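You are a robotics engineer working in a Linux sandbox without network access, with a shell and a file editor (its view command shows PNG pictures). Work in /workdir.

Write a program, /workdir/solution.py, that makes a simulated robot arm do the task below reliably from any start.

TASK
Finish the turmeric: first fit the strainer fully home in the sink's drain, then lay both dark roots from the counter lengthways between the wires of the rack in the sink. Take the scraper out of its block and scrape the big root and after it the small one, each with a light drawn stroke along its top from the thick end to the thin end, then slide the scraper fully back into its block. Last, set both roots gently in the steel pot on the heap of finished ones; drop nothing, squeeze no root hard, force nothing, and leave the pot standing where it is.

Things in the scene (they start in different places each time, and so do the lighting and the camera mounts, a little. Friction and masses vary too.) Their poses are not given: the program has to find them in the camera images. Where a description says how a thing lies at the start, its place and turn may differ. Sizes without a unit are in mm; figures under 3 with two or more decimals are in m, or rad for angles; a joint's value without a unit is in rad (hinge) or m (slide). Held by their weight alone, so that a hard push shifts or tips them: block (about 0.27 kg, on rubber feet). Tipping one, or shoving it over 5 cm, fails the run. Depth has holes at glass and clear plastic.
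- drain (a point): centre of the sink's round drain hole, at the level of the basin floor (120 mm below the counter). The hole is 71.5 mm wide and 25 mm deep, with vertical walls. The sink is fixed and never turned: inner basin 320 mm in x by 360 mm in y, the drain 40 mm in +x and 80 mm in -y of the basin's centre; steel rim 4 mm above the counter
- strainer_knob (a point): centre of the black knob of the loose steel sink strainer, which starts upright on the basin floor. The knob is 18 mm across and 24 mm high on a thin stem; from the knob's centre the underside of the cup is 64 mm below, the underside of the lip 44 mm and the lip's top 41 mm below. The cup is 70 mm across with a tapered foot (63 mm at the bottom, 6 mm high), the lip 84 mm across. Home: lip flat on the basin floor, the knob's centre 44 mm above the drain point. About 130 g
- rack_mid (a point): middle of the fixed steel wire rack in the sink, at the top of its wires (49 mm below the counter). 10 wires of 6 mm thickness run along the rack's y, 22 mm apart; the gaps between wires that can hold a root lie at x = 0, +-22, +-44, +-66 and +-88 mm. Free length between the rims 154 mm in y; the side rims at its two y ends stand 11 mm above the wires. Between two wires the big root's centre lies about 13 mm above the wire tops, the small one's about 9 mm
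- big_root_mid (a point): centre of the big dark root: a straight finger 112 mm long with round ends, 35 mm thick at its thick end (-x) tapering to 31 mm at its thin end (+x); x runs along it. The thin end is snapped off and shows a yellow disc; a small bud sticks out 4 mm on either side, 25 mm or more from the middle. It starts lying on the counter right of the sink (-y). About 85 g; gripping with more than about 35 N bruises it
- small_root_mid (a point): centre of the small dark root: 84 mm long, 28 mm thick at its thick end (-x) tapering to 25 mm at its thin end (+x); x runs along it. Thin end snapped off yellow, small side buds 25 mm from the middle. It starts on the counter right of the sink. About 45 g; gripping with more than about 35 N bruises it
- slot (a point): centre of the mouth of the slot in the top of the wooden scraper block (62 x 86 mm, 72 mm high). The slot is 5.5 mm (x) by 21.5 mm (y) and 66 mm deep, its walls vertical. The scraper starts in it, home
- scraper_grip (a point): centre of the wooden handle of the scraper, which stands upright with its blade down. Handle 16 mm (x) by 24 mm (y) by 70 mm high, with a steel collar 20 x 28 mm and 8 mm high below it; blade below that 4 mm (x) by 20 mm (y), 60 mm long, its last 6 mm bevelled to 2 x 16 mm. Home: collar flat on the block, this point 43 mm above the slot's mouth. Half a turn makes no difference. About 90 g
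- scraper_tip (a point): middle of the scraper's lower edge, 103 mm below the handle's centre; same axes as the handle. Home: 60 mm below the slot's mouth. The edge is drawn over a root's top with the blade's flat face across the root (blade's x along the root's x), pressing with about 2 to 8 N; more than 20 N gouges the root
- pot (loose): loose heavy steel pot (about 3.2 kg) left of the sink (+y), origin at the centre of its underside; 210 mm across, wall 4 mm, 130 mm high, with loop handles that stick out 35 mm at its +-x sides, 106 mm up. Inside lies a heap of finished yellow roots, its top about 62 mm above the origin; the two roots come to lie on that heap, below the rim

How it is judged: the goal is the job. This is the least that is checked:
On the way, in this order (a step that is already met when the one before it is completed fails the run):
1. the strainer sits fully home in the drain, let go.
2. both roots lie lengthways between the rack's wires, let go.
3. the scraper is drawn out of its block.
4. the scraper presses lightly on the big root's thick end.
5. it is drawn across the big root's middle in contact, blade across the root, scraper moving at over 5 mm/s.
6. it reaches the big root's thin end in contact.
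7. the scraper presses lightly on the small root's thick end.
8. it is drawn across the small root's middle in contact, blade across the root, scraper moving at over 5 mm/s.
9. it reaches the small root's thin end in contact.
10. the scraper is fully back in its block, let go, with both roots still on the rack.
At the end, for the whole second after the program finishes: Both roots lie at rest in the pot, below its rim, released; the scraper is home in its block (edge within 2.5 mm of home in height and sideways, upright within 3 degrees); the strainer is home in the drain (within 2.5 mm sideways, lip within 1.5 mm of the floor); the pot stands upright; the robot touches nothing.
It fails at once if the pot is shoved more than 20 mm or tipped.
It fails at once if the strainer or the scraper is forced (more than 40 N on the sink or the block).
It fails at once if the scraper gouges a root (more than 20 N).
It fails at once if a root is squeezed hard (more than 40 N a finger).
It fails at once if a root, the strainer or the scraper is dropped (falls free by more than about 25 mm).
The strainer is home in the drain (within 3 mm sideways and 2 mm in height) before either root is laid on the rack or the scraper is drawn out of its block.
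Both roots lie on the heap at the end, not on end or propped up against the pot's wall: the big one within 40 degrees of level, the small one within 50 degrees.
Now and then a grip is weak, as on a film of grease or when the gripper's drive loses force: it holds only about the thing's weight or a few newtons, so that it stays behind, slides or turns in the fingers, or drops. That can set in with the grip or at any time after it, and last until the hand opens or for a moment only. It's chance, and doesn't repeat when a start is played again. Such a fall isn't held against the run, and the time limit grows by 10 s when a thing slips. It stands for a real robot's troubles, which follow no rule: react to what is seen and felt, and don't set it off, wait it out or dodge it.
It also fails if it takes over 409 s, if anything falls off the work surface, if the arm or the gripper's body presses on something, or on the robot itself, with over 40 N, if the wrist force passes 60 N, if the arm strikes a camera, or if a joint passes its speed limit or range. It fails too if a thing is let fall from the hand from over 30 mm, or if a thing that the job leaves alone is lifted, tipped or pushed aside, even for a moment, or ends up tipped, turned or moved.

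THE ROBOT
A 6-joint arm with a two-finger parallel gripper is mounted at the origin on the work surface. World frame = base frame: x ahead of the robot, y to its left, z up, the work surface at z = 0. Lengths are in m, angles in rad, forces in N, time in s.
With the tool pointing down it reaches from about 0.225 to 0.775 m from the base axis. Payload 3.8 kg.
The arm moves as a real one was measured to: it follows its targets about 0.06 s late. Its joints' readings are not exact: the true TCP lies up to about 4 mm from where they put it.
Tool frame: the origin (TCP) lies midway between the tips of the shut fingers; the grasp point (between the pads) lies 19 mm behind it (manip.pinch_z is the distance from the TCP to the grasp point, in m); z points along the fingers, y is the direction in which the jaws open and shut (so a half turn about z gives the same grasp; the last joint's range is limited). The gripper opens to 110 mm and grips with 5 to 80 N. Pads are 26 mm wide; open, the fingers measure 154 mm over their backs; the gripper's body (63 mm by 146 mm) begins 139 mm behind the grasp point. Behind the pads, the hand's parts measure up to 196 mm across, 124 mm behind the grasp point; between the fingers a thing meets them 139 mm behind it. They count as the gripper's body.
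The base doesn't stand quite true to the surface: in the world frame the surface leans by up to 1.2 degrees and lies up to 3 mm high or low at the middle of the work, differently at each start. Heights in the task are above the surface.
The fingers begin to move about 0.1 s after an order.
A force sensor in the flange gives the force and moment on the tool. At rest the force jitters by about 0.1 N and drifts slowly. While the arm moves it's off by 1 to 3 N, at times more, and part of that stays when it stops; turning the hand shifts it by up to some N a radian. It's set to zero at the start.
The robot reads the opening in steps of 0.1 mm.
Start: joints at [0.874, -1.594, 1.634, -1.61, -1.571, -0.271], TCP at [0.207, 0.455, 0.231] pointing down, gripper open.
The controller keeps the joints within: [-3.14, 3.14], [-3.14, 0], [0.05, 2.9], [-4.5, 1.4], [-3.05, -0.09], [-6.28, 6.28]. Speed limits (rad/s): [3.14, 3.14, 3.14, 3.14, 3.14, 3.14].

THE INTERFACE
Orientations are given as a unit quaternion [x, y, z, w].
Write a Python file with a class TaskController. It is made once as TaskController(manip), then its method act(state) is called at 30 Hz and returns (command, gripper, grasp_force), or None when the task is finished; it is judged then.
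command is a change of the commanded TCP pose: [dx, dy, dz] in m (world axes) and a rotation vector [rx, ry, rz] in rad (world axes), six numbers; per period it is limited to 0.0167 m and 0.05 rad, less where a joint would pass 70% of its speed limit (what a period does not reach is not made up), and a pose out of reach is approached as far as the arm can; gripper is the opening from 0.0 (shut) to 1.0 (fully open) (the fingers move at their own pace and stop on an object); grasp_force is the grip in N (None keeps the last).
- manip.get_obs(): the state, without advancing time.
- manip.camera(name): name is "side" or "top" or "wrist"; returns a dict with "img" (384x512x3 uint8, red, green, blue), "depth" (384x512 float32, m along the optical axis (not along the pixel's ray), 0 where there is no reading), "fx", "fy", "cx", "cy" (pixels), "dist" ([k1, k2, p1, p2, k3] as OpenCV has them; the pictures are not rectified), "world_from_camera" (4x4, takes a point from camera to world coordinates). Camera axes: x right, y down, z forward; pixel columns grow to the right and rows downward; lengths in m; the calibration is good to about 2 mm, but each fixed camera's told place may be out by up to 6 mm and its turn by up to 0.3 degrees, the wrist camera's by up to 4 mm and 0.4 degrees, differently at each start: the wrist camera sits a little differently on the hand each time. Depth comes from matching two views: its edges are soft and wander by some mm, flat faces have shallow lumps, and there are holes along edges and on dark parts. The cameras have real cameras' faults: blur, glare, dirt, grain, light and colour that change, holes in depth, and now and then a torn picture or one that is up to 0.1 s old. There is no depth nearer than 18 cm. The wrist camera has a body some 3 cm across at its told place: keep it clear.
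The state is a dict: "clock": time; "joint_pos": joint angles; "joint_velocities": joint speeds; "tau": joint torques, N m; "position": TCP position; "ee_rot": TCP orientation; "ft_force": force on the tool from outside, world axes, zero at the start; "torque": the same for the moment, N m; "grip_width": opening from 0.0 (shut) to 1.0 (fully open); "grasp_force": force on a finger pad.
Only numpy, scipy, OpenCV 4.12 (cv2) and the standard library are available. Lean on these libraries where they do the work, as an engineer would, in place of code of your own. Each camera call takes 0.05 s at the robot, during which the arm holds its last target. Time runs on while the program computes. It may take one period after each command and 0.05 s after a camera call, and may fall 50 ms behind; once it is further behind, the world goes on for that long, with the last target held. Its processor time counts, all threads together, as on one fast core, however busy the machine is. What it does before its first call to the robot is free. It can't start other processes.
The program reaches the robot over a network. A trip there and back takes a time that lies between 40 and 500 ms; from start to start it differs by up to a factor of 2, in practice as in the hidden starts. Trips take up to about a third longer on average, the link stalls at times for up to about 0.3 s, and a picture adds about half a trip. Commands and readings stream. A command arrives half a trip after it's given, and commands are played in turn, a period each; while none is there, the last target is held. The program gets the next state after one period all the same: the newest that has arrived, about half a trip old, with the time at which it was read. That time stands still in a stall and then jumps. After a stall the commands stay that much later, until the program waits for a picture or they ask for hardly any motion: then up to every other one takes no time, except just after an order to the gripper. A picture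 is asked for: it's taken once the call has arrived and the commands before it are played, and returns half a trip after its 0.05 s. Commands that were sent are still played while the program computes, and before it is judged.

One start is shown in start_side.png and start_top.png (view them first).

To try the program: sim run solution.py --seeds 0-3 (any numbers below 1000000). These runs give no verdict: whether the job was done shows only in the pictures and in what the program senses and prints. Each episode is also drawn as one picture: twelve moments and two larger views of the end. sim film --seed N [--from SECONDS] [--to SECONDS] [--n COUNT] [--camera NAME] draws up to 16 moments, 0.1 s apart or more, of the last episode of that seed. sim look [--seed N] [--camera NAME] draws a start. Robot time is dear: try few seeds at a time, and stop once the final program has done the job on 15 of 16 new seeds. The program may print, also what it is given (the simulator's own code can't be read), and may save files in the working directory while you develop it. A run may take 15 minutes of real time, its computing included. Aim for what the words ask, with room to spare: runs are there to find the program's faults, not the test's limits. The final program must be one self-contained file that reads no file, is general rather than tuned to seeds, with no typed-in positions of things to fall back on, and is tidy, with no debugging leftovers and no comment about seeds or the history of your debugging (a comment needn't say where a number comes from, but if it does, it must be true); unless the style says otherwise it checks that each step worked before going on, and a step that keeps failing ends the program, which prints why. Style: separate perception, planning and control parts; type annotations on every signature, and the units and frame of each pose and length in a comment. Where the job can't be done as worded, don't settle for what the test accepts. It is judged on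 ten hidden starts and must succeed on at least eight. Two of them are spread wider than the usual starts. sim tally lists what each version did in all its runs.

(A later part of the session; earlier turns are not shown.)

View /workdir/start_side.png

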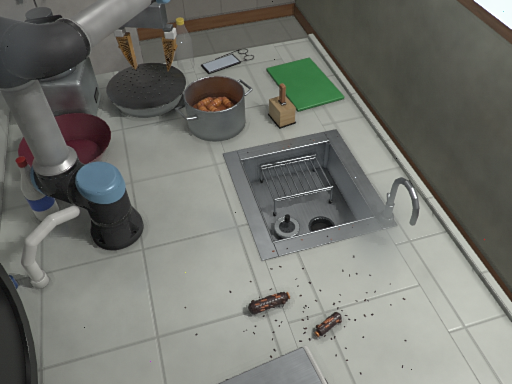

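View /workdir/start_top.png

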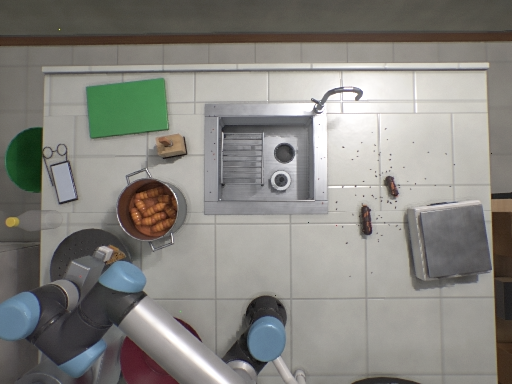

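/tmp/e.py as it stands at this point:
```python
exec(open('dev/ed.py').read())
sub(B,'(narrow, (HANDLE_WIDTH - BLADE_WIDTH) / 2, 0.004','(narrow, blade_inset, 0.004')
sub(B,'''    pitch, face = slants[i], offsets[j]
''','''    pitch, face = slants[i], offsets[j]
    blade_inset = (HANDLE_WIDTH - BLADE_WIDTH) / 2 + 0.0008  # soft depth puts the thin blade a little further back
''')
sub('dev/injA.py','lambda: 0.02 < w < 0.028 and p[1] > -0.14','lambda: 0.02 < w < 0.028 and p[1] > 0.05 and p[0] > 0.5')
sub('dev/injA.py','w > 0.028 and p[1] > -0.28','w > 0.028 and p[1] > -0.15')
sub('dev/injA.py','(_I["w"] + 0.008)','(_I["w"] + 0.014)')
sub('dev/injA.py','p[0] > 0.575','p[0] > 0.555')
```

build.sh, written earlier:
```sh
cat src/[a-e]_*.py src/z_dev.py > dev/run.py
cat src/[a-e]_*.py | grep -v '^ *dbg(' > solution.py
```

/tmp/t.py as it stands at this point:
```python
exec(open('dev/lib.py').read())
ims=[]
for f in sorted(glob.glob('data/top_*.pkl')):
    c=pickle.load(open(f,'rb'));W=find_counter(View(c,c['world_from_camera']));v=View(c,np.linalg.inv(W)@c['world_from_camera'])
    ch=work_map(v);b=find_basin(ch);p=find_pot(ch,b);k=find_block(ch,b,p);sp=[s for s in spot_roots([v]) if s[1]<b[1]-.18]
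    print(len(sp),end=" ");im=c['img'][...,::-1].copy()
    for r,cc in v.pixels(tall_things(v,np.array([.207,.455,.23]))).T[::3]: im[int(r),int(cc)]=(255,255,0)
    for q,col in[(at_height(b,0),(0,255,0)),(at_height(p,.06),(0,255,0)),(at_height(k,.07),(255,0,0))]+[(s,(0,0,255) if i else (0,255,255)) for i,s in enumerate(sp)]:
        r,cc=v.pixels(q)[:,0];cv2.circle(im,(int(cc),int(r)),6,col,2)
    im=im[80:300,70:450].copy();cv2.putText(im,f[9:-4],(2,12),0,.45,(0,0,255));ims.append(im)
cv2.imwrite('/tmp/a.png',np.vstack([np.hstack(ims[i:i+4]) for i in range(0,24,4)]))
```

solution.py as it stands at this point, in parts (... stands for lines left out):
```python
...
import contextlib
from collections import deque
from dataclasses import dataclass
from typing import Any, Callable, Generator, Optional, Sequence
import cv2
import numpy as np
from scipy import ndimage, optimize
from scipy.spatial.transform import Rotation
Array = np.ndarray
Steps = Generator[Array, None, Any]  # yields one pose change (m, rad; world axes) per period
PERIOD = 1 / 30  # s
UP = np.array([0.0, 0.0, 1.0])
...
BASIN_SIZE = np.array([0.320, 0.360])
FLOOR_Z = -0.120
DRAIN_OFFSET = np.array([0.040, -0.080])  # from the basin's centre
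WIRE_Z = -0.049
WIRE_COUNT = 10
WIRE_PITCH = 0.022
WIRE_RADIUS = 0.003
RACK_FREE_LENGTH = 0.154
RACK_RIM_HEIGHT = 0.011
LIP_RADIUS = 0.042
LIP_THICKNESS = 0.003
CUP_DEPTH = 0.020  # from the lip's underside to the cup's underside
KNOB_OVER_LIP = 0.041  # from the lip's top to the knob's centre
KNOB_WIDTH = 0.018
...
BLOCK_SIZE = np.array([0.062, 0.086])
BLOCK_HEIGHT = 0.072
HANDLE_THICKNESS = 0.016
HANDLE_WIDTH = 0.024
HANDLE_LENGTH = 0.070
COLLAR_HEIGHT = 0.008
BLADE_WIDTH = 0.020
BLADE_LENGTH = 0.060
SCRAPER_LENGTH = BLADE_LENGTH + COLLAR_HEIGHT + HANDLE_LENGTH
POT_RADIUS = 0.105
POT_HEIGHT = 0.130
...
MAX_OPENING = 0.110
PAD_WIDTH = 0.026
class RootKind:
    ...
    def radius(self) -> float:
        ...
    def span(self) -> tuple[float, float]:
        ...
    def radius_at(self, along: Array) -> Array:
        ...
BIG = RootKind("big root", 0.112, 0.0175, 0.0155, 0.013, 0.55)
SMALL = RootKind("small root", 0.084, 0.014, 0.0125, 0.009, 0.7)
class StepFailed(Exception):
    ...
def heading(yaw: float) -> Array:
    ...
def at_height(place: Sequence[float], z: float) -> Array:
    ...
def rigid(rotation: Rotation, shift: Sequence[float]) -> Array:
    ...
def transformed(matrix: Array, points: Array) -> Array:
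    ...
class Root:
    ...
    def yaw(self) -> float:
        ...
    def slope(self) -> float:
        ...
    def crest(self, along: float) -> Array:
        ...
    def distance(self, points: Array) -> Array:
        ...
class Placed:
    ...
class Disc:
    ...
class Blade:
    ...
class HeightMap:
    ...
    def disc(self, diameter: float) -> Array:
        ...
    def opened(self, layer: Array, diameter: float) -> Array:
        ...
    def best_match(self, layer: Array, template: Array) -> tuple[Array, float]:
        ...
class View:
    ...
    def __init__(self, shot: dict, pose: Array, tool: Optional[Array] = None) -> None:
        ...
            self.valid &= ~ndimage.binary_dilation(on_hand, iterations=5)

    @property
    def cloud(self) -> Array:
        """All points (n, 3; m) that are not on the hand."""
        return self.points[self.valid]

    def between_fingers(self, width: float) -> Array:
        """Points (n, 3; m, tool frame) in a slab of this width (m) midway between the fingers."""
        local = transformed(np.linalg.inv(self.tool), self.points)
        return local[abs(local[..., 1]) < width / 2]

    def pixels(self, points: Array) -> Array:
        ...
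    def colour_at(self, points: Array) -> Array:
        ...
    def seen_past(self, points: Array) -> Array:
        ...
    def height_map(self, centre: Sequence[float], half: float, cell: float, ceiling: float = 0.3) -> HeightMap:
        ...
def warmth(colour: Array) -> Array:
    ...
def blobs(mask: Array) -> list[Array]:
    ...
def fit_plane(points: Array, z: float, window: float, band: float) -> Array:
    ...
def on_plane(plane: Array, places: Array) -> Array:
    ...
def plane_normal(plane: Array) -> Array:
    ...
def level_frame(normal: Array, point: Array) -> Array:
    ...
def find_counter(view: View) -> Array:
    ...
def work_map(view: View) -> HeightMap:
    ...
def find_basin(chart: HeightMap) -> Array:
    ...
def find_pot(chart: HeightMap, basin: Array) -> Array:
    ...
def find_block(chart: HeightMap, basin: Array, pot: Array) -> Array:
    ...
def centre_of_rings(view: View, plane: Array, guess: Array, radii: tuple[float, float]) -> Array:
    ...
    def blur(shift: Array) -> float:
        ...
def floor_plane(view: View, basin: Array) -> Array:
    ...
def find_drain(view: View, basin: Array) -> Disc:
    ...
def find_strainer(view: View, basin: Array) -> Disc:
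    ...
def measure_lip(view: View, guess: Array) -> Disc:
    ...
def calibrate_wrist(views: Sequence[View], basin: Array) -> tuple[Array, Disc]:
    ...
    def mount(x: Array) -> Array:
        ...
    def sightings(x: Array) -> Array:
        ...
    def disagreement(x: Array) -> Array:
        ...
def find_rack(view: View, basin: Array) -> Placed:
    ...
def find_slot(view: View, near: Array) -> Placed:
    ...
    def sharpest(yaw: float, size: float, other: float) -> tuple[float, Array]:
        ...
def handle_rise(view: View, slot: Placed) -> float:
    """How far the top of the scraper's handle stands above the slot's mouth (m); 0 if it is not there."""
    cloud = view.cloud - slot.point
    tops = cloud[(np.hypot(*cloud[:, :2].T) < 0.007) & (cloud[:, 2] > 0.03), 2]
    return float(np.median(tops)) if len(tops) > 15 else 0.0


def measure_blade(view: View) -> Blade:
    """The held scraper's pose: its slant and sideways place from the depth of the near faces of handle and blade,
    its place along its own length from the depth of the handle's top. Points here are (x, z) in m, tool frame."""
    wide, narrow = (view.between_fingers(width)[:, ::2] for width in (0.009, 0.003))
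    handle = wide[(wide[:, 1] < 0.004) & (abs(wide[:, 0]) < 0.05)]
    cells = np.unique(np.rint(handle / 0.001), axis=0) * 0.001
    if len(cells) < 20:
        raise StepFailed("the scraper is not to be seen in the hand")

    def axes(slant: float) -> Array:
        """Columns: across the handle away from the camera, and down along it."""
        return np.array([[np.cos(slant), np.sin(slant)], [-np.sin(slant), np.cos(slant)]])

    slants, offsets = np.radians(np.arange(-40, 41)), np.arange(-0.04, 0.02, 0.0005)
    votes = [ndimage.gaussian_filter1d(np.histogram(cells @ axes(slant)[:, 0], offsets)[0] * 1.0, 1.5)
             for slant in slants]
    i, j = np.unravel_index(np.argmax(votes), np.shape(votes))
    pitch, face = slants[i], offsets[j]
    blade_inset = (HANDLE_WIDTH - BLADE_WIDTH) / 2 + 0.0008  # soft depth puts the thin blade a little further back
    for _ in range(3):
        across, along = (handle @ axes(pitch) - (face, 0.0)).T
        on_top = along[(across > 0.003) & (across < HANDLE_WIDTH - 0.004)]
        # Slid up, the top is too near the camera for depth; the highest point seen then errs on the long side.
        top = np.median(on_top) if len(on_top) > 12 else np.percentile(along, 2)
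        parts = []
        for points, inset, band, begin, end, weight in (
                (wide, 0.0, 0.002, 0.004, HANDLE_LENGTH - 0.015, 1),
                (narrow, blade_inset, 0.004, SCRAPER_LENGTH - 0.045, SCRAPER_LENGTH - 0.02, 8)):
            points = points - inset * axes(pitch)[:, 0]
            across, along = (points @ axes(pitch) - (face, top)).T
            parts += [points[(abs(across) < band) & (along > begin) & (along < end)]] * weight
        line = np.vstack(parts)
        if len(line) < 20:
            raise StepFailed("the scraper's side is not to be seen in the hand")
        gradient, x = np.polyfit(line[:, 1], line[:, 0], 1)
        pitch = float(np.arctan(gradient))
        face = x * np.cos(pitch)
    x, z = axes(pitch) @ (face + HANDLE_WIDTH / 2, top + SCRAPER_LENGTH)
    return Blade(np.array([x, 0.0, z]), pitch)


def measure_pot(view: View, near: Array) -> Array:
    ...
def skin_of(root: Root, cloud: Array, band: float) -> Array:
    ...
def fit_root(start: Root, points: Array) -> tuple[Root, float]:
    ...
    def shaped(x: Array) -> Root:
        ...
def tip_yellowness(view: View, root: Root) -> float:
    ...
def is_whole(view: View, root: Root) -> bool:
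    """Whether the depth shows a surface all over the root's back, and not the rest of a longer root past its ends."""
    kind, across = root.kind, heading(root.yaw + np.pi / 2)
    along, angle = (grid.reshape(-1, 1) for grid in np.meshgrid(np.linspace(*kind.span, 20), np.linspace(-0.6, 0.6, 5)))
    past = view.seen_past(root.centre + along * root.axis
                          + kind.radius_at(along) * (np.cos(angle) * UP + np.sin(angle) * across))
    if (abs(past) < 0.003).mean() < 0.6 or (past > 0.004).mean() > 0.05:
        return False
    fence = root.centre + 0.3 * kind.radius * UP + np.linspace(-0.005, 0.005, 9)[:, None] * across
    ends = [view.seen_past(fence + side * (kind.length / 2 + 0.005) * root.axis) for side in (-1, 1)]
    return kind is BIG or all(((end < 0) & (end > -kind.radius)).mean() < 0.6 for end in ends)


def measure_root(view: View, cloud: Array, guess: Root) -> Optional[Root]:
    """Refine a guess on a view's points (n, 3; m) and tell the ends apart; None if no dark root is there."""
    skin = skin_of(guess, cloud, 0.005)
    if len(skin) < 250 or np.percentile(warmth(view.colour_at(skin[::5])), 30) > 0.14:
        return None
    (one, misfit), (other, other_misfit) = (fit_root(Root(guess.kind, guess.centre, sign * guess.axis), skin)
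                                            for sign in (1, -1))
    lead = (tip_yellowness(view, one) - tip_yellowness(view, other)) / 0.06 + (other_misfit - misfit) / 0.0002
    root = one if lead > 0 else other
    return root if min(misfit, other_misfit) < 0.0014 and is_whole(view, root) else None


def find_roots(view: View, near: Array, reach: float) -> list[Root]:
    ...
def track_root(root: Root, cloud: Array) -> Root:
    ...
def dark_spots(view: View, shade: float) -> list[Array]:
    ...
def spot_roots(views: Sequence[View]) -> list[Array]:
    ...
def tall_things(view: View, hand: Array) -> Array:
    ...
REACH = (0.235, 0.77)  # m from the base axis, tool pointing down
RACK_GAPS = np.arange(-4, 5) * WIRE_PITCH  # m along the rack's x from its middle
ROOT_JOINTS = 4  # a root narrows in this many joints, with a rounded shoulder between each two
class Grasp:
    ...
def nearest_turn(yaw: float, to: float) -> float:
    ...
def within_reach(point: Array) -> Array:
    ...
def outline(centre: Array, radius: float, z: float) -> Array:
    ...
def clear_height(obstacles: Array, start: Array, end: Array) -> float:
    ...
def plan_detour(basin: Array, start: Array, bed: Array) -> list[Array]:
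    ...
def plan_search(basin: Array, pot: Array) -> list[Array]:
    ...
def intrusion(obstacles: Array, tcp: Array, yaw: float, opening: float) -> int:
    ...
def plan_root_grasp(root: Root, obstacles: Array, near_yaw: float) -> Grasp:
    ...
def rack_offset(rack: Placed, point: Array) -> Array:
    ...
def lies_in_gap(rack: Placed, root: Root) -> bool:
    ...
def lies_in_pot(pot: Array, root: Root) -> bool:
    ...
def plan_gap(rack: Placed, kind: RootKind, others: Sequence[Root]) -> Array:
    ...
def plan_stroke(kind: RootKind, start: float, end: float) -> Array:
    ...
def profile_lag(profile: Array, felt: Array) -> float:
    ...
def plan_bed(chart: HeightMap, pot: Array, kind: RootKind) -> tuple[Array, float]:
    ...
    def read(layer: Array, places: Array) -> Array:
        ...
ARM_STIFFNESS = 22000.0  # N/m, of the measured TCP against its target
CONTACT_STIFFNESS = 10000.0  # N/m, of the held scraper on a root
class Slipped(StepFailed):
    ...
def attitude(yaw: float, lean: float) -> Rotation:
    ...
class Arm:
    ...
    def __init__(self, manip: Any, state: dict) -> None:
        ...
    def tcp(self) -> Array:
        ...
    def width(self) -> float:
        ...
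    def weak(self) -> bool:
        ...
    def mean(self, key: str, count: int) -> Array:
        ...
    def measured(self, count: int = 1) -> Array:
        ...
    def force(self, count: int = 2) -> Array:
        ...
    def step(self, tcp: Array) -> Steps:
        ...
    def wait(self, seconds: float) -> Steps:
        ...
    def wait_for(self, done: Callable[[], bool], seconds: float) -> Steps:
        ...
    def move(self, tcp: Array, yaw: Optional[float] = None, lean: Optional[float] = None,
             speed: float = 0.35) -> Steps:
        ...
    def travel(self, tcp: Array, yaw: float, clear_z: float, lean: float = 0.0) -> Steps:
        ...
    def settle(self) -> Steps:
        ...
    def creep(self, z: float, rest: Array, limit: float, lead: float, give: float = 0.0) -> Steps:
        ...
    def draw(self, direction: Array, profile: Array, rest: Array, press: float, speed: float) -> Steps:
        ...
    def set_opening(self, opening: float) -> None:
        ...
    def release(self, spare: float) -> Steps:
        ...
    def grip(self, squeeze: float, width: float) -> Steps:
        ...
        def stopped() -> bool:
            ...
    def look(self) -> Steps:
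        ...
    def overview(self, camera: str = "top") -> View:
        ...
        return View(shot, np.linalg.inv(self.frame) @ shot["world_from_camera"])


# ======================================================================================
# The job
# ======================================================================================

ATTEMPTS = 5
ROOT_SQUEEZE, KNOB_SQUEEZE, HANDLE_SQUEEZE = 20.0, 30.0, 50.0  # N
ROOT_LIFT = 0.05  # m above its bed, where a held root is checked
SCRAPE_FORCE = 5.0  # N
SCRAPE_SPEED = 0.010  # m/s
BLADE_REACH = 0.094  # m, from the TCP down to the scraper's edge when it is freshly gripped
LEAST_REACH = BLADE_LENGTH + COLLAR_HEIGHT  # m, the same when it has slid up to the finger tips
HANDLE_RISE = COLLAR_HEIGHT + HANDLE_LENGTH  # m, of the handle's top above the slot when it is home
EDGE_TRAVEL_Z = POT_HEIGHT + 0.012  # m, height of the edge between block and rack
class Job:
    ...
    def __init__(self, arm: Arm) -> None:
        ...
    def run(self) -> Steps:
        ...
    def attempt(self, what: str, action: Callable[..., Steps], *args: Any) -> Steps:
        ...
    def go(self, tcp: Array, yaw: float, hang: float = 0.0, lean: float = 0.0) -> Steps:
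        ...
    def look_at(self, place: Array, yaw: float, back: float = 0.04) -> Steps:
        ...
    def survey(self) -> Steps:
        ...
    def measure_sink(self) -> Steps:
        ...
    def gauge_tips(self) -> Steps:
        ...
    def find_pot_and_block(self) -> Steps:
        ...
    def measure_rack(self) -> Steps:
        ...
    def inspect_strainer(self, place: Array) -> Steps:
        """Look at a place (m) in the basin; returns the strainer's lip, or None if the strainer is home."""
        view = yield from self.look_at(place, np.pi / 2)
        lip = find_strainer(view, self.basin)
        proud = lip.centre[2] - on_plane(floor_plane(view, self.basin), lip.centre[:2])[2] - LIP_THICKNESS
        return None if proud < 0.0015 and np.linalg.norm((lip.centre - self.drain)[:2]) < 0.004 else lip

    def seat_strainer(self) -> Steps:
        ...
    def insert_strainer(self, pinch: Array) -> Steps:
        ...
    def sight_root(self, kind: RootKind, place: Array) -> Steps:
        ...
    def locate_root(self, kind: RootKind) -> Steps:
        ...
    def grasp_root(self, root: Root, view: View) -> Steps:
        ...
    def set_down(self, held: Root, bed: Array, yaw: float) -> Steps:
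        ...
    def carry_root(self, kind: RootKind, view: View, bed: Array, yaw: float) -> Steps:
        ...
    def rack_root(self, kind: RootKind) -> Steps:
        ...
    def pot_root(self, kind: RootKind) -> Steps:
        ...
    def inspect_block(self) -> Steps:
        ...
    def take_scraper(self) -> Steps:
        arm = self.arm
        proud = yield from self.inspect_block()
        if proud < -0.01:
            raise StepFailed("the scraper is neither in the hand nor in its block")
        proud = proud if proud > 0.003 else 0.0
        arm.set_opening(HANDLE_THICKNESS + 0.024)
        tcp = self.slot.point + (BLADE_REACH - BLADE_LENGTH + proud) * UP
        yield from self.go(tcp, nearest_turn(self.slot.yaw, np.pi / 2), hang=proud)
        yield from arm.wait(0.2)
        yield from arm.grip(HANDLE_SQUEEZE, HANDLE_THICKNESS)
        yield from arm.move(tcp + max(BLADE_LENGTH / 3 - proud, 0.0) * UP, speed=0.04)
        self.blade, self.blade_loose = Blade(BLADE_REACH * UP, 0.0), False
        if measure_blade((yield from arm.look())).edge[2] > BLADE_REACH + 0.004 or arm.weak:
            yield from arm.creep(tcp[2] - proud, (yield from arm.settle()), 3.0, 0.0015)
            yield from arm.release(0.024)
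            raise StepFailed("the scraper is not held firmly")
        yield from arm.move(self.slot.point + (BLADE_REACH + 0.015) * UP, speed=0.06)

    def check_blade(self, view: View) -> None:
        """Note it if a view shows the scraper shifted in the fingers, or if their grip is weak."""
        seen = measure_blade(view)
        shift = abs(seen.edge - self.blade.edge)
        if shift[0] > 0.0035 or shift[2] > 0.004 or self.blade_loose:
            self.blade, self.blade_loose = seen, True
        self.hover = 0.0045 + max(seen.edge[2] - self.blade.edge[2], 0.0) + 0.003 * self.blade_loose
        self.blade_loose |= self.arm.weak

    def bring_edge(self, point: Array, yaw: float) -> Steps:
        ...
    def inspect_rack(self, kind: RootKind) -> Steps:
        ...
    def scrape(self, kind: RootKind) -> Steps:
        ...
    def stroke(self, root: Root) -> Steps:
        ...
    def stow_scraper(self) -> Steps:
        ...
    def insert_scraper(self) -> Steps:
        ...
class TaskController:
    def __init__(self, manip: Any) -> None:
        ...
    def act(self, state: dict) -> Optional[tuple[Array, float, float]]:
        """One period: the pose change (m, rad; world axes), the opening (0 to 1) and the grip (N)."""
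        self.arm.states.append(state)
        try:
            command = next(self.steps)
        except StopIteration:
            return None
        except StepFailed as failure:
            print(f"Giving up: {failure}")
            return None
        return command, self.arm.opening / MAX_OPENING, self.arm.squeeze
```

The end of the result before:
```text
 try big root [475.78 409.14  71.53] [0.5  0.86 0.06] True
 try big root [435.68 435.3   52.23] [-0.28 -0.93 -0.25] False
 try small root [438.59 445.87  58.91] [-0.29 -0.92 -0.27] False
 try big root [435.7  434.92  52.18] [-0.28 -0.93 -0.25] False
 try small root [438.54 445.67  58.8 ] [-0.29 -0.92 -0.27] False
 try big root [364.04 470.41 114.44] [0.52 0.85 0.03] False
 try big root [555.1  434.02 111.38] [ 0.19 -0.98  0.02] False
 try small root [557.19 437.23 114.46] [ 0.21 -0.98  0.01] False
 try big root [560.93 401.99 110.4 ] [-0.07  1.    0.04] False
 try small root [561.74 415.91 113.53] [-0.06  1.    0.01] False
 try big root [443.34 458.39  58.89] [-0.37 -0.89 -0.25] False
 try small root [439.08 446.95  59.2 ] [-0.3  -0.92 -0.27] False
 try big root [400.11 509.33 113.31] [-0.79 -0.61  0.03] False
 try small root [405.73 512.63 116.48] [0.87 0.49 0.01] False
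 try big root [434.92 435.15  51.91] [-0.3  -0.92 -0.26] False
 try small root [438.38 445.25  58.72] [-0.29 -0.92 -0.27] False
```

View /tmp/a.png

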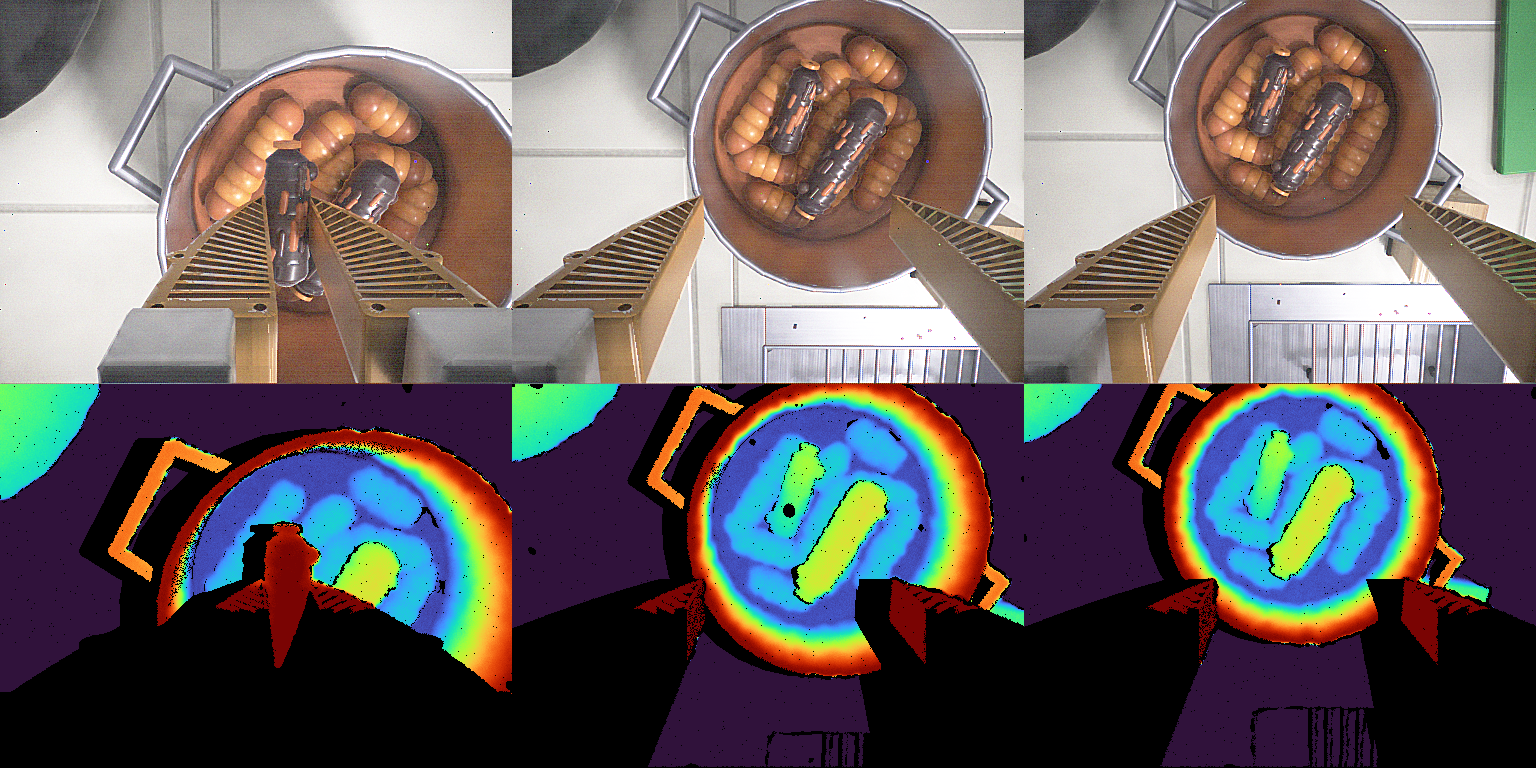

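```bash
cd /workdir; cat > /tmp/e.py <<'EOF'
exec(open('dev/ed.py').read())
between(B,'    fence = root.centre','def measure_root','''    ends = [view.seen_past(np.array([root.crest(side * (kind.length / 2 + more)) for more in np.arange(-2, 5) * 0.001]))
            for side in (-1, 1)]
    return kind is BIG or all((abs(end) < 0.003).mean() < 0.7 for end in ends)


''')
sub(E,'''        if measure_blade((yield from arm.look())).edge[2] > BLADE_REACH + 0.004 or arm.weak:''','''        seen = measure_blade((yield from arm.look()))
        if arm.weak or (seen and seen.edge[2] > BLADE_REACH + 0.005):''')
sub(E,'''        seen = measure_blade(view)
''','''        seen = measure_blade(view)
        self.blade_loose |= self.arm.weak
        if seen is None:
            self.hover = 0.015
            return
''')
sub(E,'''0.003 * self.blade_loose
        self.blade_loose |= self.arm.weak
''','''0.003 * self.blade_loose
''')
sub(E,'shift[2] > 0.004','shift[2] > 0.005')
sub(B,'def measure_blade(view: View) -> Blade:','def measure_blade(view: View) -> Optional[Blade]:')
sub(B,'''from the depth of the handle's top. Points here''','''from the depth of the handle's top; None if it cannot be made out.
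    Points here''')
sub(B,'raise StepFailed("the scraper is not to be seen in the hand")','return None')
sub(B,'''raise StepFailed("the scraper's side is not to be seen in the hand")''','return None')
sub(E,'''        self.arm.states.append(state)
''','''        self.arm.states.append(state)
        if state["clock"] > TIME_LIMIT:
            print("Giving up: out of time")
            return None
''')
sub(E,'ATTEMPTS = 5\n','ATTEMPTS = 5\nTIME_LIMIT = 405.0  # s\n')
sub(B,'''    def between_fingers''','''    def between_fingers''')
EOF
python3 /tmp/e.py; sh build.sh; python3 -c "
exec(open('dev/lib.py').read());dbg=lambda*a:0
for n in (4627,25163,83742,2712,20663,25681,5609):
  S,L=load(n);o=[]
  for s in S:
    l=L[abs(L[:,0]-s[0]).argmin()]
    if s[3] is None or l[15]<100: continue
    v=View(*s[1:]);r=find_roots(v,v.tool[:3,3]-.04*v.tool[:3,0],.14)
    if r:o.append('%d:'%s[0]+'+'.join(x.kind.name[0]+'%d'%(x.centre[2]*1e3) for x in r))
  print(n,*o)
"; sed -n '/^# The job/,$p' solution.py
```

```text
4627 297:s-42+b-38 314:b71 316:b72 320:s-41 337:b71+s58 339:b72+s59 340:b71+s58 361:b73 363:b71+s59 386:b72+s59 387:b71+s58
25163 69:b-37 74:s13 96:s-41+b-37 98:s-41+b-37 99:s-41+b-37 177:s-41+b-37 201:s-41+b-34 203:s-42+b-34 220:b68 221:b68 225:s-41 232:b68 236:s-41 252:s70+b68 253:s70+b68 255:s70+b68
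83742 47:b16+s13 61:b-37 64:s12 80:s-41+b-37 81:s-41+b-37 182:b-37+s-41 199:b72 201:b72 205:s-41 222:s70+b72 223:s70+b72 225:s70+b72
2712 52:b16+s13 53:b17 68:b-37 72:s13 73:s13 89:s-40+b-36 90:s-41+b-37 93:s60 177:s-41+b-37 193:b70 195:b70 200:s-40 217:s70+b70 219:s70+b70 220:s69+b70
20663 45:b15 59:b-37 62:s14 75:s-40+b-36 151:s-41+b-37 165:b71 166:b71 170:s-40 186:b71+s61 187:b71+s61 189:b71+s61
25681 51:s13+b16 66:b-37 69:s13 83:s-40+b-36 166:b-37+s-41 181:b71 182:b71 187:s-40 194:b71 198:s-40 217:b71+s68
5609 51:b17 66:b-37 69:s12 84:s-40+b-36 85:s-41+b-37 186:s-41+b-37 202:b71 204:b71 209:s-40 226:s66+b71 228:s65+b71 229:s65+b71
# The job
# ======================================================================================

ATTEMPTS = 5
TIME_LIMIT = 405.0  # s
ROOT_SQUEEZE, KNOB_SQUEEZE, HANDLE_SQUEEZE = 20.0, 30.0, 50.0  # N
ROOT_LIFT = 0.05  # m above its bed, where a held root is checked
SCRAPE_FORCE = 5.0  # N
SCRAPE_SPEED = 0.010  # m/s
BLADE_REACH = 0.094  # m, from the TCP down to the scraper's edge when it is freshly gripped
LEAST_REACH = BLADE_LENGTH + COLLAR_HEIGHT  # m, the same when it has slid up to the finger tips
HANDLE_RISE = COLLAR_HEIGHT + HANDLE_LENGTH  # m, of the handle's top above the slot when it is home
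EDGE_TRAVEL_Z = POT_HEIGHT + 0.012  # m, height of the edge between block and rack


class Job:
    """The steps of the task, each checked before the next begins. Places are in m, counter frame."""

    parked: Array  # TCP at which the arm leaves the top camera a clear view
    obstacles: Array  # (n, 3) points of tall things
    basin: Array  # x, y of its centre
    pot: Array  # x, y of its centre
    drain: Array
    rack: Placed
    slot: Placed
    leads: list[Array]  # places where a root may lie

    def __init__(self, arm: Arm) -> None:
        self.arm = arm
        self.roots: dict[RootKind, Root] = {}  # as last seen
        self.blade = Blade(BLADE_REACH * UP, 0.0)
        self.blade_loose = False  # the scraper has shifted in the fingers or its grip has given
        self.hover = 0.0  # m, how far above a surface the edge must begin to feel its way

    def run(self) -> Steps:
        yield from self.attempt("survey the counter", self.survey)
        yield from self.attempt("measure the sink", self.measure_sink)
        yield from self.attempt("gauge the finger tips", self.gauge_tips)
        yield from self.attempt("find the pot and the block", self.find_pot_and_block)
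        yield from self.attempt("seat the strainer", self.seat_strainer)
        yield from self.attempt("measure the rack", self.measure_rack)
        for kind in (BIG, SMALL):
            yield from self.attempt(f"lay the {kind.name} on the rack", self.rack_root, kind)
        yield from self.attempt("see that the big root is still on the rack", self.rack_root, BIG)
        for kind in (BIG, SMALL):
            yield from self.attempt(f"scrape the {kind.name}", self.scrape, kind)
        yield from self.attempt("put the scraper back", self.stow_scraper)
        for kind in (BIG, SMALL):
            yield from self.attempt(f"set the {kind.name} in the pot", self.pot_root, kind)
        yield from self.attempt("see that the big root still lies on the heap", self.pot_root, BIG)
        yield from self.arm.settle()

    def attempt(self, what: str, action: Callable[..., Steps], *args: Any) -> Steps:
        """Carry out a step, trying again when it fails."""
        for _ in range(ATTEMPTS):
            try:
                yield from action(*args)
                print(f"{self.arm.states[-1]['clock']:6.1f} s  done: {what}")
                return
            except StepFailed as failure:
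                print(f"{self.arm.states[-1]['clock']:6.1f} s  failed to {what}: {failure}")
        raise StepFailed(f"could not {what} in {ATTEMPTS} attempts")

    def go(self, tcp: Array, yaw: float, hang: float = 0.0, lean: float = 0.0) -> Steps:
        """Go to a pose (m, rad) over all obstacles, with a load that hangs this far (m) below the TCP."""
        yield from self.arm.travel(tcp, yaw, clear_height(self.obstacles, self.arm.tcp, tcp) + hang, lean)

    def look_at(self, place: Array, yaw: float, back: float = 0.04) -> Steps:
        """Return a wrist View of a place (m), the empty hand above it and drawn back by `back` (m)."""
        arm = self.arm
        tcp = within_reach(place - back * heading(yaw))
        tcp[2] = max(place[2] + 0.075, clear_height(self.obstacles, tcp, tcp))
        yield from self.go(tcp, yaw)
        if arm.opening < MAX_OPENING:
            arm.set_opening(MAX_OPENING)
            yield from arm.wait(0.3)
        return (yield from arm.look())

    # ---- Getting to know the scene ----

    def survey(self) -> Steps:
        arm = self.arm
        yield from arm.wait(0.1)
        arm.frame = arm.frame @ find_counter(arm.overview())
        view = arm.overview()
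        self.parked = arm.tcp
        self.basin = find_basin(work_map(view))
        spots = spot_roots([view, arm.overview("side")])
        self.leads = [place for place in spots if place[1] < self.basin[1] - BASIN_SIZE[1] / 2][:4]
        self.obstacles = tall_things(view, arm.tcp)

    def measure_sink(self) -> Steps:
        """Calibrate the wrist camera on the drain and the strainer, and level the counter frame on the basin floor."""
        arm = self.arm
        arm.set_opening(0.0)
        between = at_height(self.basin + DRAIN_OFFSET - (0.06, 0.0), 0.04)
        views = []
        for yaw, back in ((-np.pi / 2, 0.0), (np.pi / 2, 0.0), (np.pi / 2, 0.06)):
            yield from arm.travel(between - back * heading(yaw), yaw, arm.tcp[2])
            views.append((yield from arm.look()))
        fix, drain = calibrate_wrist(views, self.basin)
        arm.mount_fix = fix @ arm.mount_fix
        level = level_frame(drain.normal, drain.centre - FLOOR_Z * drain.normal)
        arm.frame = arm.frame @ level
        self.drain = transformed(np.linalg.inv(level), drain.centre)
        self.basin = self.drain[:2] - DRAIN_OFFSET

    def gauge_tips(self) -> Steps:
        """Touch the counter lightly before the sink to learn how far the finger tips are below the wrist camera."""
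        arm = self.arm
        place = within_reach(at_height(self.basin - (BASIN_SIZE[0] / 2 + 0.085, 0.05), 0.04))
        yield from self.go(place, np.pi / 2)
        cloud = (yield from arm.look()).cloud
        patch = cloud[(abs(cloud - place + (0.025, 0.0, 0.0))[:, :2] < (0.045, 0.07)).all(1), 2]
        if len(patch) < 100 or np.percentile(patch, 95) > 0.015:
            raise StepFailed("no bare counter is seen before the sink")
        seen = np.median(patch)
        yield from arm.move(at_height(place, seen + 0.008), speed=0.06)
        rest = yield from arm.settle()
        if not (yield from arm.creep(seen - 0.008, rest, 2.0, 0.0008)):
            raise StepFailed("the counter was not felt")
        error = arm.tcp[2] - seen
        arm.mount_fix[2, 3] -= error
        arm.frame[:3, 3] += error * arm.frame[:3, 2]
        yield from arm.move(place)

    def find_pot_and_block(self) -> Steps:
        yield from self.arm.wait(0.1)
        chart = work_map(self.arm.overview())
        self.pot = find_pot(chart, self.basin)
        block = find_block(chart, self.basin, self.pot)
        self.slot = Placed(at_height(block, BLOCK_HEIGHT), np.pi / 2)
        self.obstacles = np.r_[self.obstacles, outline(self.pot, POT_RADIUS + 0.02, POT_HEIGHT),
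                               outline(block, 0.025, BLOCK_HEIGHT + HANDLE_RISE)]

    def measure_rack(self) -> Steps:
        view = yield from self.look_at(at_height(self.basin + (-0.02, BASIN_SIZE[1] / 4), 0.0), np.pi / 2, 0.05)
        self.rack = find_rack(view, self.basin)

    # ---- The strainer ----

    def inspect_strainer(self, place: Array) -> Steps:
        """Look at a place (m) in the basin; returns the strainer's lip, or None if the strainer is home."""
        view = yield from self.look_at(place, np.pi / 2)
        lip = find_strainer(view, self.basin)
        proud = lip.centre[2] - on_plane(floor_plane(view, self.basin), lip.centre[:2])[2] - LIP_THICKNESS
        return None if proud < 0.0015 and np.linalg.norm((lip.centre - self.drain)[:2]) < 0.004 else lip

    def seat_strainer(self) -> Steps:
        arm = self.arm
        lip = yield from self.inspect_strainer(self.drain - (0.06, 0.0, 0.0))
        if lip is None:
            return
        yaw, lean = np.pi / 2, 0.0
        if lip.normal[2] < np.cos(0.06):
            yaw = nearest_turn(np.arctan2(lip.normal[1], lip.normal[0]), yaw)
            lean = np.clip(np.arcsin(lip.normal @ heading(yaw)), -0.45, 0.45)
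        pinch = arm.manip.pinch_z * UP  # m, from the knob's centre to the TCP, tool frame
        arm.set_opening(KNOB_WIDTH + 0.02)
        yield from self.go(lip.centre + attitude(yaw, lean).apply(pinch - KNOB_OVER_LIP * UP), yaw, lean=lean)
        yield from arm.grip(KNOB_SQUEEZE, KNOB_WIDTH)
        try:
            yield from self.insert_strainer(pinch)
        except Slipped:
            yield from arm.release(KNOB_WIDTH + 0.02 - arm.width)
            raise
        yield from arm.release(0.02)
        if (yield from self.inspect_strainer(self.drain)) is not None:
            raise StepFailed("it is not home")

    def insert_strainer(self, pinch: Array) -> Steps:
        """Carry the strainer low over the floor and lower it into the drain until it bears."""
        arm = self.arm
        knob_home = self.drain + (LIP_THICKNESS + KNOB_OVER_LIP) * UP
        over = knob_home - pinch + (CUP_DEPTH + 0.008) * UP
        yield from arm.move(at_height(arm.tcp, max(over[2], arm.tcp[2] + 0.008) + 0.02 * abs(arm.lean)))
        yield from arm.move(over, lean=0.0, speed=0.15)
        lip = Disc(over + pinch - KNOB_OVER_LIP * UP, UP)
        view = yield from arm.look()
        with contextlib.suppress(StepFailed):  # glare can hide the lip; the descent is felt anyway
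            lip = measure_lip(view, lip.centre)
        tilt = np.arcsin(lip.normal @ heading(arm.yaw))
        lean = np.clip(-tilt, -0.3, 0.3) if abs(tilt) > 0.04 else 0.0
        sag = np.clip((over + pinch)[2] - KNOB_OVER_LIP * np.cos(lean) - lip.centre[2], 0.0, 0.025)
        home = knob_home + attitude(arm.yaw, lean).apply(pinch) + sag * UP
        yield from arm.move(home + (CUP_DEPTH + 0.003) * UP, lean=lean)
        rest = yield from arm.settle()
        for z, lead in ((home[2] + 0.0035, 0.0012), (home[2] - sag - 0.004, 0.0006)):
            if (yield from arm.creep(z, rest, 5.0, lead, give=0.0001)):
                break

    # ---- The roots ----

    def sight_root(self, kind: RootKind, place: Array) -> Steps:
        """Look for a root about a place (m); returns a View that is centred on it, or None."""
        for _ in range(3):
            yaw = np.pi / 2 if place[1] > self.basin[1] - BASIN_SIZE[1] / 2 else 0.0
            view = yield from self.look_at(place, yaw)
            found = [root for root in find_roots(view, place, 0.14) if root.kind is kind]
            if not found:
                return None
            root = min(found, key=lambda r: np.linalg.norm(r.centre - place))
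            if np.linalg.norm((root.centre - place)[:2]) < 0.03:
                self.roots[kind] = root
                return view
            place = root.centre
        return None

    def locate_root(self, kind: RootKind) -> Steps:
        """Find a root: where it was last, else wherever it may have fallen. Returns a View of it."""
        last = [self.roots[kind].centre] if kind in self.roots else []
        for place in last + self.leads:
            if view := (yield from self.sight_root(kind, place)):
                return view
        yield from self.go(self.parked, np.pi / 2)
        spots = spot_roots([self.arm.overview(), self.arm.overview("side")])
        if self.leads:
            spots.sort(key=lambda spot: np.linalg.norm(spot - self.leads[0]))
        for place in spots[:4] + plan_search(self.basin, self.pot):
            if view := (yield from self.sight_root(kind, place)):
                return view
        raise StepFailed("it is nowhere to be seen")

    def grasp_root(self, root: Root, view: View) -> Steps:
        arm = self.arm
        grasp = plan_root_grasp(root, np.r_[view.cloud, self.obstacles], (arm.yaw + np.pi / 2) / 2)
        arm.set_opening(grasp.opening)
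        if grasp.crowded:
            yield from self.go(grasp.tcp + 0.03 * UP, grasp.yaw)
            yield from arm.creep(grasp.tcp[2], (yield from arm.settle()), 5.0, 0.0012, give=0.0001)
            if arm.tcp[2] > root.centre[2] - 0.003:
                raise StepFailed("there is no room for the fingers")
        else:
            yield from self.go(grasp.tcp, grasp.yaw)
        yield from arm.grip(ROOT_SQUEEZE, 2 * root.kind.radius)

    def set_down(self, held: Root, bed: Array, yaw: float) -> Steps:
        """Lower a held root until it bears, its centre at a bed (m) and the hand at a yaw (rad), and let go."""
        arm, kind = self.arm, held.kind
        turn = Rotation.from_euler("z", yaw - arm.yaw)
        offset, axis = turn.apply(held.centre - arm.tcp), turn.apply(held.axis)
        if np.linalg.norm((bed - held.centre)[:2]) > 0.001:
            for place in plan_detour(self.basin, arm.tcp, bed):
                yield from self.go(within_reach(at_height(place, 0.065)), yaw, hang=0.025)
            yield from self.go(bed - offset + ROOT_LIFT * UP, yaw, hang=0.025)
        view = yield from arm.look()
        seen = track_root(Root(kind, arm.tcp + offset, axis),
                          transformed(view.tool, view.between_fingers(1.4 * kind.radius)))
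        droop = max(abs(seen.axis[2]) - 0.04, 0.0) * kind.length / 2
        shift = seen.centre - arm.tcp - offset
        goal = bed - offset - (shift @ heading(arm.yaw)) * heading(arm.yaw) - min(shift[2], 0.0) * UP
        yield from arm.move(goal + (0.0055 + droop) * UP, yaw, speed=0.08)
        rest = yield from arm.settle()
        yield from arm.creep(goal[2] - 0.008, rest, 1.5 if droop < 0.005 else 4.0, 0.0008)
        yield from arm.release(0.014)
        self.roots[kind] = Root(kind, bed, axis)

    def carry_root(self, kind: RootKind, view: View, bed: Array, yaw: float) -> Steps:
        """Take the root that a view shows to a bed (m), along a yaw (rad). A weakly held root is put back instead."""
        arm, root = self.arm, self.roots[kind]
        self.leads = [place for place in self.leads if np.linalg.norm((place - root.centre)[:2]) > 0.015]
        self.leads.append(root.centre)  # the other root may lie so close that the two looked like one
        yield from self.grasp_root(root, view)
        try:
            yield from arm.move(arm.tcp + ROOT_LIFT * UP, speed=0.1)
            held = Root(kind, root.centre + ROOT_LIFT * UP, root.axis)
            if arm.weak:
                yield from self.set_down(held, root.centre, arm.yaw)
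                raise StepFailed("the grip was weak")
            yield from self.set_down(held, bed, yaw)
        except Slipped:
            self.leads.insert(0, at_height(arm.measured(4), 0.0))
            raise

    def rack_root(self, kind: RootKind) -> Steps:
        view = yield from self.locate_root(kind)
        if lies_in_gap(self.rack, self.roots[kind]):
            return
        bed = plan_gap(self.rack, kind, [root for root in self.roots.values() if root.kind is not kind])
        yield from self.carry_root(kind, view, bed, self.rack.yaw)
        if not (yield from self.sight_root(kind, bed)) or not lies_in_gap(self.rack, self.roots[kind]):
            raise StepFailed("it is not seen lying between the wires")

    def pot_root(self, kind: RootKind) -> Steps:
        heap = yield from self.look_at(at_height(self.pot, POT_HEIGHT), np.pi / 2)
        self.pot = measure_pot(heap, self.pot)
        bed, yaw = plan_bed(heap.height_map(self.pot, 0.115, 0.002), self.pot, kind)
        view = yield from self.locate_root(kind)
        if lies_in_pot(self.pot, self.roots[kind]):
            return
        yield from self.carry_root(kind, view, bed, nearest_turn(yaw, np.pi / 2))
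        if not (yield from self.sight_root(kind, bed)) or not lies_in_pot(self.pot, self.roots[kind]):
            raise StepFailed("it is not seen lying level on the heap")

    # ---- The scraper ----

    def inspect_block(self) -> Steps:
        """Measure the block with the hand empty; returns how far the scraper stands above its home (m)."""
        for _ in range(4):
            near = self.slot.point
            view = yield from self.look_at(near, nearest_turn(self.slot.yaw, np.pi / 2), 0.06)
            self.slot = find_slot(view, near)
            if np.linalg.norm((self.slot.point - near)[:2]) < 0.001:
                break
        return handle_rise(view, self.slot) - HANDLE_RISE

    def take_scraper(self) -> Steps:
        arm = self.arm
        proud = yield from self.inspect_block()
        if proud < -0.01:
            raise StepFailed("the scraper is neither in the hand nor in its block")
        proud = proud if proud > 0.003 else 0.0
        arm.set_opening(HANDLE_THICKNESS + 0.024)
        tcp = self.slot.point + (BLADE_REACH - BLADE_LENGTH + proud) * UP
        yield from self.go(tcp, nearest_turn(self.slot.yaw, np.pi / 2), hang=proud)
        yield from arm.wait(0.2)
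        yield from arm.grip(HANDLE_SQUEEZE, HANDLE_THICKNESS)
        yield from arm.move(tcp + max(BLADE_LENGTH / 3 - proud, 0.0) * UP, speed=0.04)
        self.blade, self.blade_loose = Blade(BLADE_REACH * UP, 0.0), False
        seen = measure_blade((yield from arm.look()))
        if arm.weak or (seen and seen.edge[2] > BLADE_REACH + 0.005):
            yield from arm.creep(tcp[2] - proud, (yield from arm.settle()), 3.0, 0.0015)
            yield from arm.release(0.024)
            raise StepFailed("the scraper is not held firmly")
        yield from arm.move(self.slot.point + (BLADE_REACH + 0.015) * UP, speed=0.06)

    def check_blade(self, view: View) -> None:
        """Note it if a view shows the scraper shifted in the fingers, or if their grip is weak."""
        seen = measure_blade(view)
        self.blade_loose |= self.arm.weak
        if seen is None:
            self.hover = 0.015
            return
        shift = abs(seen.edge - self.blade.edge)
        if shift[0] > 0.0035 or shift[2] > 0.005 or self.blade_loose:
            self.blade, self.blade_loose = seen, True
        self.hover = 0.0045 + max(seen.edge[2] - self.blade.edge[2], 0.0) + 0.003 * self.blade_loose

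    def bring_edge(self, point: Array, yaw: float) -> Steps:
        """Bring the scraper's edge to a point (m), the scraper upright and the hand at a yaw (rad)."""
        lean = -self.blade.pitch
        tcp = point - attitude(yaw, lean).apply(self.blade.edge)
        if np.linalg.norm((tcp - self.arm.tcp)[:2]) < 0.07 and abs(yaw - self.arm.yaw) < 0.2:
            yield from self.arm.travel(tcp, yaw, max(tcp[2], self.arm.tcp[2]), lean)
        else:
            yield from self.arm.travel(tcp, yaw, EDGE_TRAVEL_Z + self.blade.edge[2], lean)

    def inspect_rack(self, kind: RootKind) -> Steps:
        """With the scraper in the hand, check its seat and measure a root on the rack; returns the Root.
        If the root has left its gap, the scraper is put away and the root laid again."""
        yaw, place = self.rack.yaw - np.pi / 2, self.roots[kind].centre
        for back in (0.03, 0.045, 0.06):
            yield from self.bring_edge(at_height(place, 0.025) - back * heading(yaw), yaw)
            view = yield from self.arm.look()
            self.check_blade(view)
            for root in find_roots(view, place, 0.06):
                if root.kind is kind and lies_in_gap(self.rack, root):
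                    self.roots[kind] = root
                    return root
        yield from self.stow_scraper()
        yield from self.rack_root(kind)
        raise StepFailed("it was not seen between the wires")

    def scrape(self, kind: RootKind) -> Steps:
        arm = self.arm
        if arm.held_width is not None and self.blade_loose:
            yield from self.stow_scraper()
        if arm.held_width is None:
            yield from self.take_scraper()
        root = yield from self.inspect_rack(kind)
        if self.blade_loose:
            raise StepFailed("the scraper is not held firmly")
        root, sound = yield from self.stroke(root)
        yield from arm.move(arm.tcp + 0.02 * UP)
        after = yield from self.inspect_rack(kind)
        if not sound or abs((after.centre - root.centre) @ root.axis) > 0.006:
            raise StepFailed("the edge did not bear lightly from end to end")

    def stroke(self, root: Root) -> Steps:
        """Draw the edge along a root's top. Returns where the root was taken to lie and whether the edge bore all the way."""
        arm, kind = self.arm, root.kind
        direction = heading(nearest_turn(self.rack.yaw, root.yaw))
        first, last = kind.span[0] + 0.002, kind.span[1] + 0.003
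        touch = root.crest(first) + 0.0015 * UP  # the first joint stands a little proud of an even taper
        yield from self.bring_edge(touch + self.hover * UP, self.rack.yaw - np.pi / 2)
        view = yield from arm.look()
        self.check_blade(view)
        if self.blade_loose:
            return root, False
        before = track_root(root, view.cloud)
        rest = yield from arm.settle()
        if not (yield from arm.creep(arm.tcp[2] - self.hover - 0.005, rest, 1.5, 0.0006)):
            self.blade_loose = True
            return root, False

        # A root may slide with the edge. The first few mm show that; it is then drawn on until the rim stops it.
        trial = 0.008
        yield from arm.draw(direction, plan_stroke(kind, first, first + trial), rest, SCRAPE_FORCE, SCRAPE_SPEED)
        view = yield from arm.look()
        self.check_blade(view)
        if self.blade_loose:
            return root, False
        slid = (track_root(before, view.cloud).centre - before.centre) @ direction
        if slid > 0.6 * trial:
            room = (RACK_FREE_LENGTH - kind.length) / 2 - (root.centre - self.rack.point) @ direction
            flat = np.array([(0.0, 0.0), (max(room - slid, 0.0) + 0.004, 0.0)])
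            yield from arm.draw(direction, flat, rest, SCRAPE_FORCE, SCRAPE_SPEED)
            stopped = Root(kind, root.centre + room * direction, root.axis)
            slid = (track_root(stopped, (yield from arm.look()).cloud).centre - root.centre) @ direction
        if slid > 0.002:
            root = Root(kind, root.centre + slid * direction, root.axis)

        along = (arm.tcp - root.centre) @ direction
        if along > -0.15 * kind.length:
            return root, False
        profile = plan_stroke(kind, along, last)
        way, push = (yield from arm.draw(direction, profile, rest, SCRAPE_FORCE, SCRAPE_SPEED)).T
        finished = way[-1] > profile[-1, 0] - 0.001
        self.blade_loose |= bool(not finished and push[-1] < SCRAPE_FORCE)
        at_middle = push[abs(way + along) < 0.005]
        return root, bool(finished and (push > 1.0).mean() > 0.85 and min(at_middle.mean(), push[-15:].mean()) > 1.5)

    def stow_scraper(self) -> Steps:
        arm = self.arm
        if arm.held_width is None:
            if abs((yield from self.inspect_block())) < 0.002:
                return
            yield from self.take_scraper()
        yaw = nearest_turn(self.slot.yaw, np.pi / 2)
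        yield from self.bring_edge(at_height(self.slot.point, EDGE_TRAVEL_Z) - 0.06 * heading(yaw), yaw)
        view = yield from arm.look()
        self.check_blade(view)
        seen = find_slot(view, self.slot.point)
        if np.linalg.norm((seen.point - self.slot.point)[:2]) > 0.001:
            self.slot = seen
        yield from self.insert_scraper()
        yield from arm.release(0.024)
        if abs((yield from self.inspect_block())) > 0.002:
            raise StepFailed("the scraper is not home")

    def insert_scraper(self) -> Steps:
        """Feel for the slot with the edge, then slide the scraper down until its collar bears."""
        arm, yaw = self.arm, nearest_turn(self.slot.yaw, np.pi / 2)
        doubt = max(self.blade.edge[2] - LEAST_REACH, 0.0) if self.blade_loose else 0.0  # m it may yet slide up
        for ahead, aside in 0.0025 * np.array([(0, 0), (1.5, 0), (-1.5, 0), (0, 1), (0, -1)]):
            mouth = self.slot.point + ahead * heading(yaw) + aside * heading(yaw + np.pi / 2)
            yield from self.bring_edge(mouth + self.hover * UP, yaw)
            mouth_z = arm.tcp[2] - self.hover
            rest = yield from arm.settle()
            for depth, lead in ((0.008 + doubt, 0.001), (BLADE_LENGTH - 0.005, 0.0025), (BLADE_LENGTH + 0.015, 0.0008)):
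                if (yield from arm.creep(mouth_z - depth, rest, 4.0, lead)):
                    break
            if mouth_z - arm.tcp[2] > BLADE_LENGTH - 0.012:
                return
            yield from arm.move(at_height(arm.tcp, mouth_z + 0.01), speed=0.06)
            self.check_blade((yield from arm.look()))
        raise StepFailed("the edge does not find the slot")


class TaskController:
    def __init__(self, manip: Any) -> None:
        self.arm = Arm(manip, manip.get_obs())
        self.steps = Job(self.arm).run()

    def act(self, state: dict) -> Optional[tuple[Array, float, float]]:
        """One period: the pose change (m, rad; world axes), the opening (0 to 1) and the grip (N)."""
        self.arm.states.append(state)
        if state["clock"] > TIME_LIMIT:
            print("Giving up: out of time")
            return None
        try:
            command = next(self.steps)
        except StopIteration:
            return None
        except StepFailed as failure:
            print(f"Giving up: {failure}")
            return None
        return command, self.arm.opening / MAX_OPENING, self.arm.squeeze
```

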